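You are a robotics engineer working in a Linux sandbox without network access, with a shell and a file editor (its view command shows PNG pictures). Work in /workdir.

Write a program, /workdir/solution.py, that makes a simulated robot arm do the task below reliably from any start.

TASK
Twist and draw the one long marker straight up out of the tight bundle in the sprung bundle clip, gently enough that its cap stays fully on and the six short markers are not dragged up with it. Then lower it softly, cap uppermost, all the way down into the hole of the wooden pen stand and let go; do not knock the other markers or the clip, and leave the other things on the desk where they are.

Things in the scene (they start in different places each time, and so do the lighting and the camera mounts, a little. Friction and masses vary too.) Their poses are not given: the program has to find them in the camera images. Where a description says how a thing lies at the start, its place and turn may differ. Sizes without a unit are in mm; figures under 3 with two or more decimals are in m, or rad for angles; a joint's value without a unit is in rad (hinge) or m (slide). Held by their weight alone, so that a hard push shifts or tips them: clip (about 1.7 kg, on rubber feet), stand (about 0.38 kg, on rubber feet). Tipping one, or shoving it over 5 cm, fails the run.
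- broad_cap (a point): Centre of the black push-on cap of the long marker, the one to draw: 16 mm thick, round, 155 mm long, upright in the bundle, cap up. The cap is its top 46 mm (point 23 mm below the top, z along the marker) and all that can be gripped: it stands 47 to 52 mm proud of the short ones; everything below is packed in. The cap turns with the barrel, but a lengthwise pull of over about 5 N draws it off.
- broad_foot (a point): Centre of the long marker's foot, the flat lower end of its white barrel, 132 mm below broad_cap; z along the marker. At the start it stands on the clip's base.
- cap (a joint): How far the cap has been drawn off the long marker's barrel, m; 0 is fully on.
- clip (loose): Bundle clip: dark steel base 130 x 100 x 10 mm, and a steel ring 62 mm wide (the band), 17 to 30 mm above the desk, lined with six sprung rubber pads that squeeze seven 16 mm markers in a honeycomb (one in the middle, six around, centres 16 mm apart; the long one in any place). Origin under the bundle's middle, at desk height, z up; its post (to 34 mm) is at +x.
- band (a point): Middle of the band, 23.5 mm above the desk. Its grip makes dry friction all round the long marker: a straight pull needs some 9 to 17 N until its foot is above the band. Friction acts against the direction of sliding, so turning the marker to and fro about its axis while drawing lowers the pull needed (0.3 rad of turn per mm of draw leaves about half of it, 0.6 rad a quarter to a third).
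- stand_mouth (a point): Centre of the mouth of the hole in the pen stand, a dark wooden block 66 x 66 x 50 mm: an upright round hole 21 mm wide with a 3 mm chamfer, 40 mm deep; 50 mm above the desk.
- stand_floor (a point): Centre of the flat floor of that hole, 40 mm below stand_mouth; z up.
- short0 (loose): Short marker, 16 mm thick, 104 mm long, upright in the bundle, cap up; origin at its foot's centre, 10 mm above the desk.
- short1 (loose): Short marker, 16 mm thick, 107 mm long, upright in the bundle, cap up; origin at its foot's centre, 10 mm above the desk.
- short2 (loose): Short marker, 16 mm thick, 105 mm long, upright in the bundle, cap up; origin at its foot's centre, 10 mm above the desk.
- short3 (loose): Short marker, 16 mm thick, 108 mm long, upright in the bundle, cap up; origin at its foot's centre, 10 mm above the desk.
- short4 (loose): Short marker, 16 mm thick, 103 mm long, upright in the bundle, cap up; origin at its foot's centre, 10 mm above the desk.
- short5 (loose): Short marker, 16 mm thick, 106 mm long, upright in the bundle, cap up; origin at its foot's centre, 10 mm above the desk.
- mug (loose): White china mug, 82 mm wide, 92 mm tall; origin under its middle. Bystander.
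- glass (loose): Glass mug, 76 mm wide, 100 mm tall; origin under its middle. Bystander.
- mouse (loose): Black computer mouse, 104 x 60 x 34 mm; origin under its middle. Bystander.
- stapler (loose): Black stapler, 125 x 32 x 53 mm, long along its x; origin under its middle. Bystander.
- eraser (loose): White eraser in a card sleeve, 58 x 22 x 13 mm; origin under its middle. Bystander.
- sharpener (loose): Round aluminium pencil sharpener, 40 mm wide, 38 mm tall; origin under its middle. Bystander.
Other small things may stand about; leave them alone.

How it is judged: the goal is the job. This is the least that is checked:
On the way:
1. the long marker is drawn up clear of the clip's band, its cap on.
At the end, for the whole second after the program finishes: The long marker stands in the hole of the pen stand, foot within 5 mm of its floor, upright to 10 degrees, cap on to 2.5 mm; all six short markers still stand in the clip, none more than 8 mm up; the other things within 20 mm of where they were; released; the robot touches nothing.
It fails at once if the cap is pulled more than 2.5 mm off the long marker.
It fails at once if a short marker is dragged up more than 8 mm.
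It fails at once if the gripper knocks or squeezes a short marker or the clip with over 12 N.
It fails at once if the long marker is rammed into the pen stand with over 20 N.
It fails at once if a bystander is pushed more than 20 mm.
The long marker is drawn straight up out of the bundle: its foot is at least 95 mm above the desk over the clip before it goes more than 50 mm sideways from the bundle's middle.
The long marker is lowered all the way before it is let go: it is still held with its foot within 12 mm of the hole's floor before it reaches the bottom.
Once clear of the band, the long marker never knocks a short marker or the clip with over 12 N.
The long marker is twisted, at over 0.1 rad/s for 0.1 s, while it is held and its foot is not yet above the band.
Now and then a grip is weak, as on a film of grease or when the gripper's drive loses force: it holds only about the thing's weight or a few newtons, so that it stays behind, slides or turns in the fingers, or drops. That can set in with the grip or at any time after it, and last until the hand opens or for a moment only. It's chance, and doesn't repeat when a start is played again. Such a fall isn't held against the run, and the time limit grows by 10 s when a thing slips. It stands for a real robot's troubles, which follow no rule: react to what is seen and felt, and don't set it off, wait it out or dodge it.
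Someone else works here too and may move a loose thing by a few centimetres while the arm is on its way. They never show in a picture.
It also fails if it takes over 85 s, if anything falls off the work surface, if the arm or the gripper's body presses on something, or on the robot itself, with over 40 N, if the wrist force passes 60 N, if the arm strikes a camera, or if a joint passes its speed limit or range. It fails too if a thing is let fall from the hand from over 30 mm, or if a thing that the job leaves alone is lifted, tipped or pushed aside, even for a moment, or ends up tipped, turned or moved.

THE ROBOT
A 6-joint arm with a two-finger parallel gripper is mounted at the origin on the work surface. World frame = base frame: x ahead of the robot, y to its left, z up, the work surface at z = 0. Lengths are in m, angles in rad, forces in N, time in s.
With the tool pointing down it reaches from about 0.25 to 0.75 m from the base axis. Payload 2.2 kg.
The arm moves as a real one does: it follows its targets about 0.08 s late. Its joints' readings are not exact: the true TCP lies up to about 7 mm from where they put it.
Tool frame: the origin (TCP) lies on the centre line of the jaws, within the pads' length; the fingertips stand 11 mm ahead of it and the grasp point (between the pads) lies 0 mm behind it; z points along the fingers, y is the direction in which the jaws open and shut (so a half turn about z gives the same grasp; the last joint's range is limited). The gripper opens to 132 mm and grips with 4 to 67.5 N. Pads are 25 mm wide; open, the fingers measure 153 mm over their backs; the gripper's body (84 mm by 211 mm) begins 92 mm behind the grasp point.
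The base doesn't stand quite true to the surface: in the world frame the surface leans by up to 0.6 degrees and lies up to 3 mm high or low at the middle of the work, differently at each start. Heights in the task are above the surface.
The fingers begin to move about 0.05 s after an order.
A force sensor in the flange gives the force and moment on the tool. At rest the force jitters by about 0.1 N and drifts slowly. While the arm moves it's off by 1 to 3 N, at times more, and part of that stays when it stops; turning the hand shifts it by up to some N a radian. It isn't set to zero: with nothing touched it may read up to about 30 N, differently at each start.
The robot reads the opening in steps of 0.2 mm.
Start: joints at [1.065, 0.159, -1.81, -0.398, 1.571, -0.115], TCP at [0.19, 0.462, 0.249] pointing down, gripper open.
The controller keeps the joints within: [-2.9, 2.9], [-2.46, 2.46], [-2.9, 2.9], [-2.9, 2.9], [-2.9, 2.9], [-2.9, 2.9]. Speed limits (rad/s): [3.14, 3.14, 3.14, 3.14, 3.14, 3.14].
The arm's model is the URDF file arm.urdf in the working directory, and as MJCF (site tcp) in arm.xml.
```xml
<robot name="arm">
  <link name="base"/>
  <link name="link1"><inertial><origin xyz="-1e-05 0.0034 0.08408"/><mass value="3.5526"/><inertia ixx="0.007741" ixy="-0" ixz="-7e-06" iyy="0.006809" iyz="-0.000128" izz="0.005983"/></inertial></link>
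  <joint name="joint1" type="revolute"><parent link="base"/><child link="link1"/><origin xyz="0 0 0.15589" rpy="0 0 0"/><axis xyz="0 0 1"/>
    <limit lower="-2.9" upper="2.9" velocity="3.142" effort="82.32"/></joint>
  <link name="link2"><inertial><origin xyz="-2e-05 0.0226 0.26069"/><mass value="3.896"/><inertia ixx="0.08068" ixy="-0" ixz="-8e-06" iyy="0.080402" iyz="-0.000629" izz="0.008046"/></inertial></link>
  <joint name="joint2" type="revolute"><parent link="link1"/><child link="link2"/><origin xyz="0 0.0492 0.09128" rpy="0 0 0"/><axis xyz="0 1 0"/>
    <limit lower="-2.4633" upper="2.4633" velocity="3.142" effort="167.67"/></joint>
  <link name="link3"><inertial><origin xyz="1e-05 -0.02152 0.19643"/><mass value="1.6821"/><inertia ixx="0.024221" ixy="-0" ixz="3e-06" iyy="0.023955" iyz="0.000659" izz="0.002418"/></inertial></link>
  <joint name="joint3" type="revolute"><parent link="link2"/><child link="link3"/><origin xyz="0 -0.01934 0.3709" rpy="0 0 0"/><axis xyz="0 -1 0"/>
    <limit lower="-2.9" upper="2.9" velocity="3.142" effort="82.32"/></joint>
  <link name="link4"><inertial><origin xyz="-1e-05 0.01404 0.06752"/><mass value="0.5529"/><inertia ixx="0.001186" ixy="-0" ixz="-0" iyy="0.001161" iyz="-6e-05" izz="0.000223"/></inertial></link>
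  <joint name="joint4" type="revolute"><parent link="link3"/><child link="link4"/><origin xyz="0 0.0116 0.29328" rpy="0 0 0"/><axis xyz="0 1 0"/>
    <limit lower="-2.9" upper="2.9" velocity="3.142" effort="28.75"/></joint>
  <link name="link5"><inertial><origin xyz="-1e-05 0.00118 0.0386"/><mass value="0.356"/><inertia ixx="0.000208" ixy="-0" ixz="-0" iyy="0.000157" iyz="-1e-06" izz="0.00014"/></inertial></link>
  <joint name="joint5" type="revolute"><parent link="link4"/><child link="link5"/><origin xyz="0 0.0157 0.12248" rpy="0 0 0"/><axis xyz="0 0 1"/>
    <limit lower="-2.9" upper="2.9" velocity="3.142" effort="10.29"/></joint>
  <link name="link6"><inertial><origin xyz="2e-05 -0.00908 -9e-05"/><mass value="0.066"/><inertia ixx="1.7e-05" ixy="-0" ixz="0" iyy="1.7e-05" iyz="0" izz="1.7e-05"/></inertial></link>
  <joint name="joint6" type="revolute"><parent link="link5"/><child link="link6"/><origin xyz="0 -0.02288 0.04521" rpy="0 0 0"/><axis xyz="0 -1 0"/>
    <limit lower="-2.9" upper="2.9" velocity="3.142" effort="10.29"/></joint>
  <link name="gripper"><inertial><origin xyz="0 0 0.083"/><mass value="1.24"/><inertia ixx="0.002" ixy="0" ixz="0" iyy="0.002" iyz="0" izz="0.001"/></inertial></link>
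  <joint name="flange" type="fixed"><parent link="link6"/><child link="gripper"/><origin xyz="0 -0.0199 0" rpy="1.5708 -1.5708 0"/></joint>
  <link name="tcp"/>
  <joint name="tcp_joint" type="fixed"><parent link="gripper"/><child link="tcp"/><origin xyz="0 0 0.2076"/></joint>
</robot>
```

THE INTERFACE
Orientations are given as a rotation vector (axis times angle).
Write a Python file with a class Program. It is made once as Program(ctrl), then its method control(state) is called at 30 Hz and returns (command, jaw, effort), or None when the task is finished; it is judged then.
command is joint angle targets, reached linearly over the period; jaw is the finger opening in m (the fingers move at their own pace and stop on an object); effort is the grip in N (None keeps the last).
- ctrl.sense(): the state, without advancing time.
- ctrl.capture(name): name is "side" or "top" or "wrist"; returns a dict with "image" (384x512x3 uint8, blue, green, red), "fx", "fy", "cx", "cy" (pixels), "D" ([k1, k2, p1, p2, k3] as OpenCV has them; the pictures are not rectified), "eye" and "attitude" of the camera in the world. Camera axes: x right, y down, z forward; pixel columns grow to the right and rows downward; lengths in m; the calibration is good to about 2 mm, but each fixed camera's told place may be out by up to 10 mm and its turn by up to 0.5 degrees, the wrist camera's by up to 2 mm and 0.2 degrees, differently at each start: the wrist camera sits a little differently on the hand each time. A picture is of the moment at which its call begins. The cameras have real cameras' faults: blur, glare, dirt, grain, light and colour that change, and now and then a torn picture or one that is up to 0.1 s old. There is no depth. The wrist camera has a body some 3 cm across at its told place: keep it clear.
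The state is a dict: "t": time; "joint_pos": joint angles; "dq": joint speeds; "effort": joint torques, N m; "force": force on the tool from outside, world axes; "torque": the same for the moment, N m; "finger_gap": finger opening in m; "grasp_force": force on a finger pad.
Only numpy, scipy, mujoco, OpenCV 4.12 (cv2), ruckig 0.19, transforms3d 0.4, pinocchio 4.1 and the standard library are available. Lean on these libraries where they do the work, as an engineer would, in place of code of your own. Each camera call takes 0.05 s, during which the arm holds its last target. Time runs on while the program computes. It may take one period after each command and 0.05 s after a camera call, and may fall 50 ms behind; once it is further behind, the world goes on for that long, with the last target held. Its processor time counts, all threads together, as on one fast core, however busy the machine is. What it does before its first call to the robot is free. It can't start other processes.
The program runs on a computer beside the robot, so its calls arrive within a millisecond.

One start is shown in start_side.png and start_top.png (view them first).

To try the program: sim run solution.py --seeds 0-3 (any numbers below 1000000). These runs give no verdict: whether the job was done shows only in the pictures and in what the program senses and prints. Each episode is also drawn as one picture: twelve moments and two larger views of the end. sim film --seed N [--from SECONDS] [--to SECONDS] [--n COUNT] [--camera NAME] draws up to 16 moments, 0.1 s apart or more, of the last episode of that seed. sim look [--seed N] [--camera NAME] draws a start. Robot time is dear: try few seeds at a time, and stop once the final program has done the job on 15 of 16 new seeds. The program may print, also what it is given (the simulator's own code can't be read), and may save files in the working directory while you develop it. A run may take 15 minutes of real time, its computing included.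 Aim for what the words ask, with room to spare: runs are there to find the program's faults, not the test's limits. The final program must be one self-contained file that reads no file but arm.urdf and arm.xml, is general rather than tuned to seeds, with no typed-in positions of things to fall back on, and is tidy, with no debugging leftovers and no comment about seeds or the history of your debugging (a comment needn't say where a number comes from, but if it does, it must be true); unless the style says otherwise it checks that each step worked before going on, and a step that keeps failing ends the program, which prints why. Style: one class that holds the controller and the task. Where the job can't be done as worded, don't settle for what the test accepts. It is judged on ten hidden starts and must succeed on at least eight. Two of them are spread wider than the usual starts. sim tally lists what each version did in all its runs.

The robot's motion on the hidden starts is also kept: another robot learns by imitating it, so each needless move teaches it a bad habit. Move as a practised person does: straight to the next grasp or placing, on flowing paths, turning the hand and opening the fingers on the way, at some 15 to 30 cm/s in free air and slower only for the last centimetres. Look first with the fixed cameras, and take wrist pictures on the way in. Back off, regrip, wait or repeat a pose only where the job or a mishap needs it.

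View /workdir/start_side.png

View /workdir/start_top.png

```bash
cd /workdir; ls -la; cat arm.xml; sim --help; nproc; python -V
```

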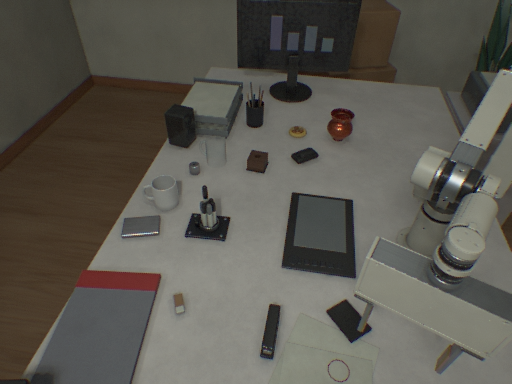

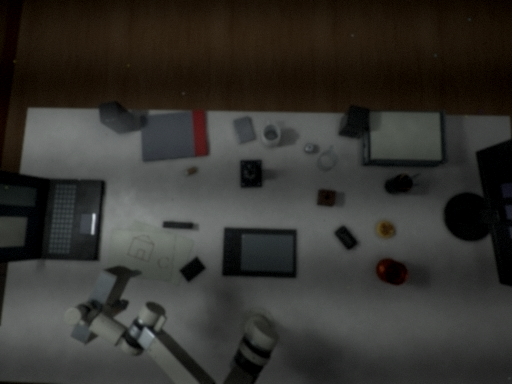

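```text
total 496
drwxr-xr-x  3 agent agent   4096 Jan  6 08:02 .
drwxr-xr-x 23 root  root    4096 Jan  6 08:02 ..
-rw-r--r--  1 agent agent   3021 Jan  1  1970 arm.urdf
-rw-r--r--  1 agent agent   2059 Jan  1  1970 arm.xml
drwxr-xr-x  2 agent agent   4096 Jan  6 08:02 pics
-rw-r--r--  1 agent agent 248777 Jan  1  1970 start_side.png
-rw-r--r--  1 agent agent 236441 Jan  1  1970 start_top.png
<mujoco model="arm">
  <compiler angle="radian" eulerseq="XYZ"/>
  <worldbody>
    <body name="link1" pos="0 0 0.15589" euler="0 0 0">
      <joint name="joint1" axis="0 0 1" range="-2.9 2.9" armature="1.7"/>
      <inertial pos="-1e-05 0.0034 0.08408" mass="3.5526" fullinertia="0.007741 0.006809 0.005983 -0 -7e-06 -0.000128"/>
      <body name="link2" pos="0 0.0492 0.09128" euler="0 0 0">
        <joint name="joint2" axis="0 1 0" range="-2.4633 2.4633" armature="4.17"/>
        <inertial pos="-2e-05 0.0226 0.26069" mass="3.896" fullinertia="0.08068 0.080402 0.008046 -0 -8e-06 -0.000629"/>
        <body name="link3" pos="0 -0.01934 0.3709" euler="0 0 0">
          <joint name="joint3" axis="0 -1 0" range="-2.9 2.9" armature="1.51"/>
          <inertial pos="1e-05 -0.02152 0.19643" mass="1.6821" fullinertia="0.024221 0.023955 0.002418 -0 3e-06 0.000659"/>
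          <body name="link4" pos="0 0.0116 0.29328" euler="0 0 0">
            <joint name="joint4" axis="0 1 0" range="-2.9 2.9" armature="0.213"/>
            <inertial pos="-1e-05 0.01404 0.06752" mass="0.5529" fullinertia="0.001186 0.001161 0.000223 -0 -0 -6e-05"/>
            <body name="link5" pos="0 0.0157 0.12248" euler="0 0 0">
              <joint name="joint5" axis="0 0 1" range="-2.9 2.9" armature="0.0499"/>
              <inertial pos="-1e-05 0.00118 0.0386" mass="0.356" fullinertia="0.000208 0.000157 0.00014 -0 -0 -1e-06"/>
              <body name="link6" pos="0 -0.02288 0.04521" euler="0 0 0">
                <joint name="joint6" axis="0 -1 0" range="-2.9 2.9" armature="0.04"/>
                <inertial pos="2e-05 -0.00908 -9e-05" mass="0.066" fullinertia="1.7e-05 1.7e-05 1.7e-05 -0 0 0"/>
                <body name="gripper" pos="0 -0.0199 0" euler="1.5708 -1.5708 0">
                  <inertial pos="0 0 0.083" mass="1.24" diaginertia="0.002 0.002 0.001"/>
                  <site name="tcp" pos="0 0 0.2076"/>
                </body>
              </body>
            </body>
          </body>
        </body>
      </body>
    </body>
  </worldbody>
</mujoco>usage: sim [-h] {run,look,film,tally} ...

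positional arguments:
  {run,look,film,tally}

options:
  -h, --help            show this help message and exit
4
Python 3.13.15
```

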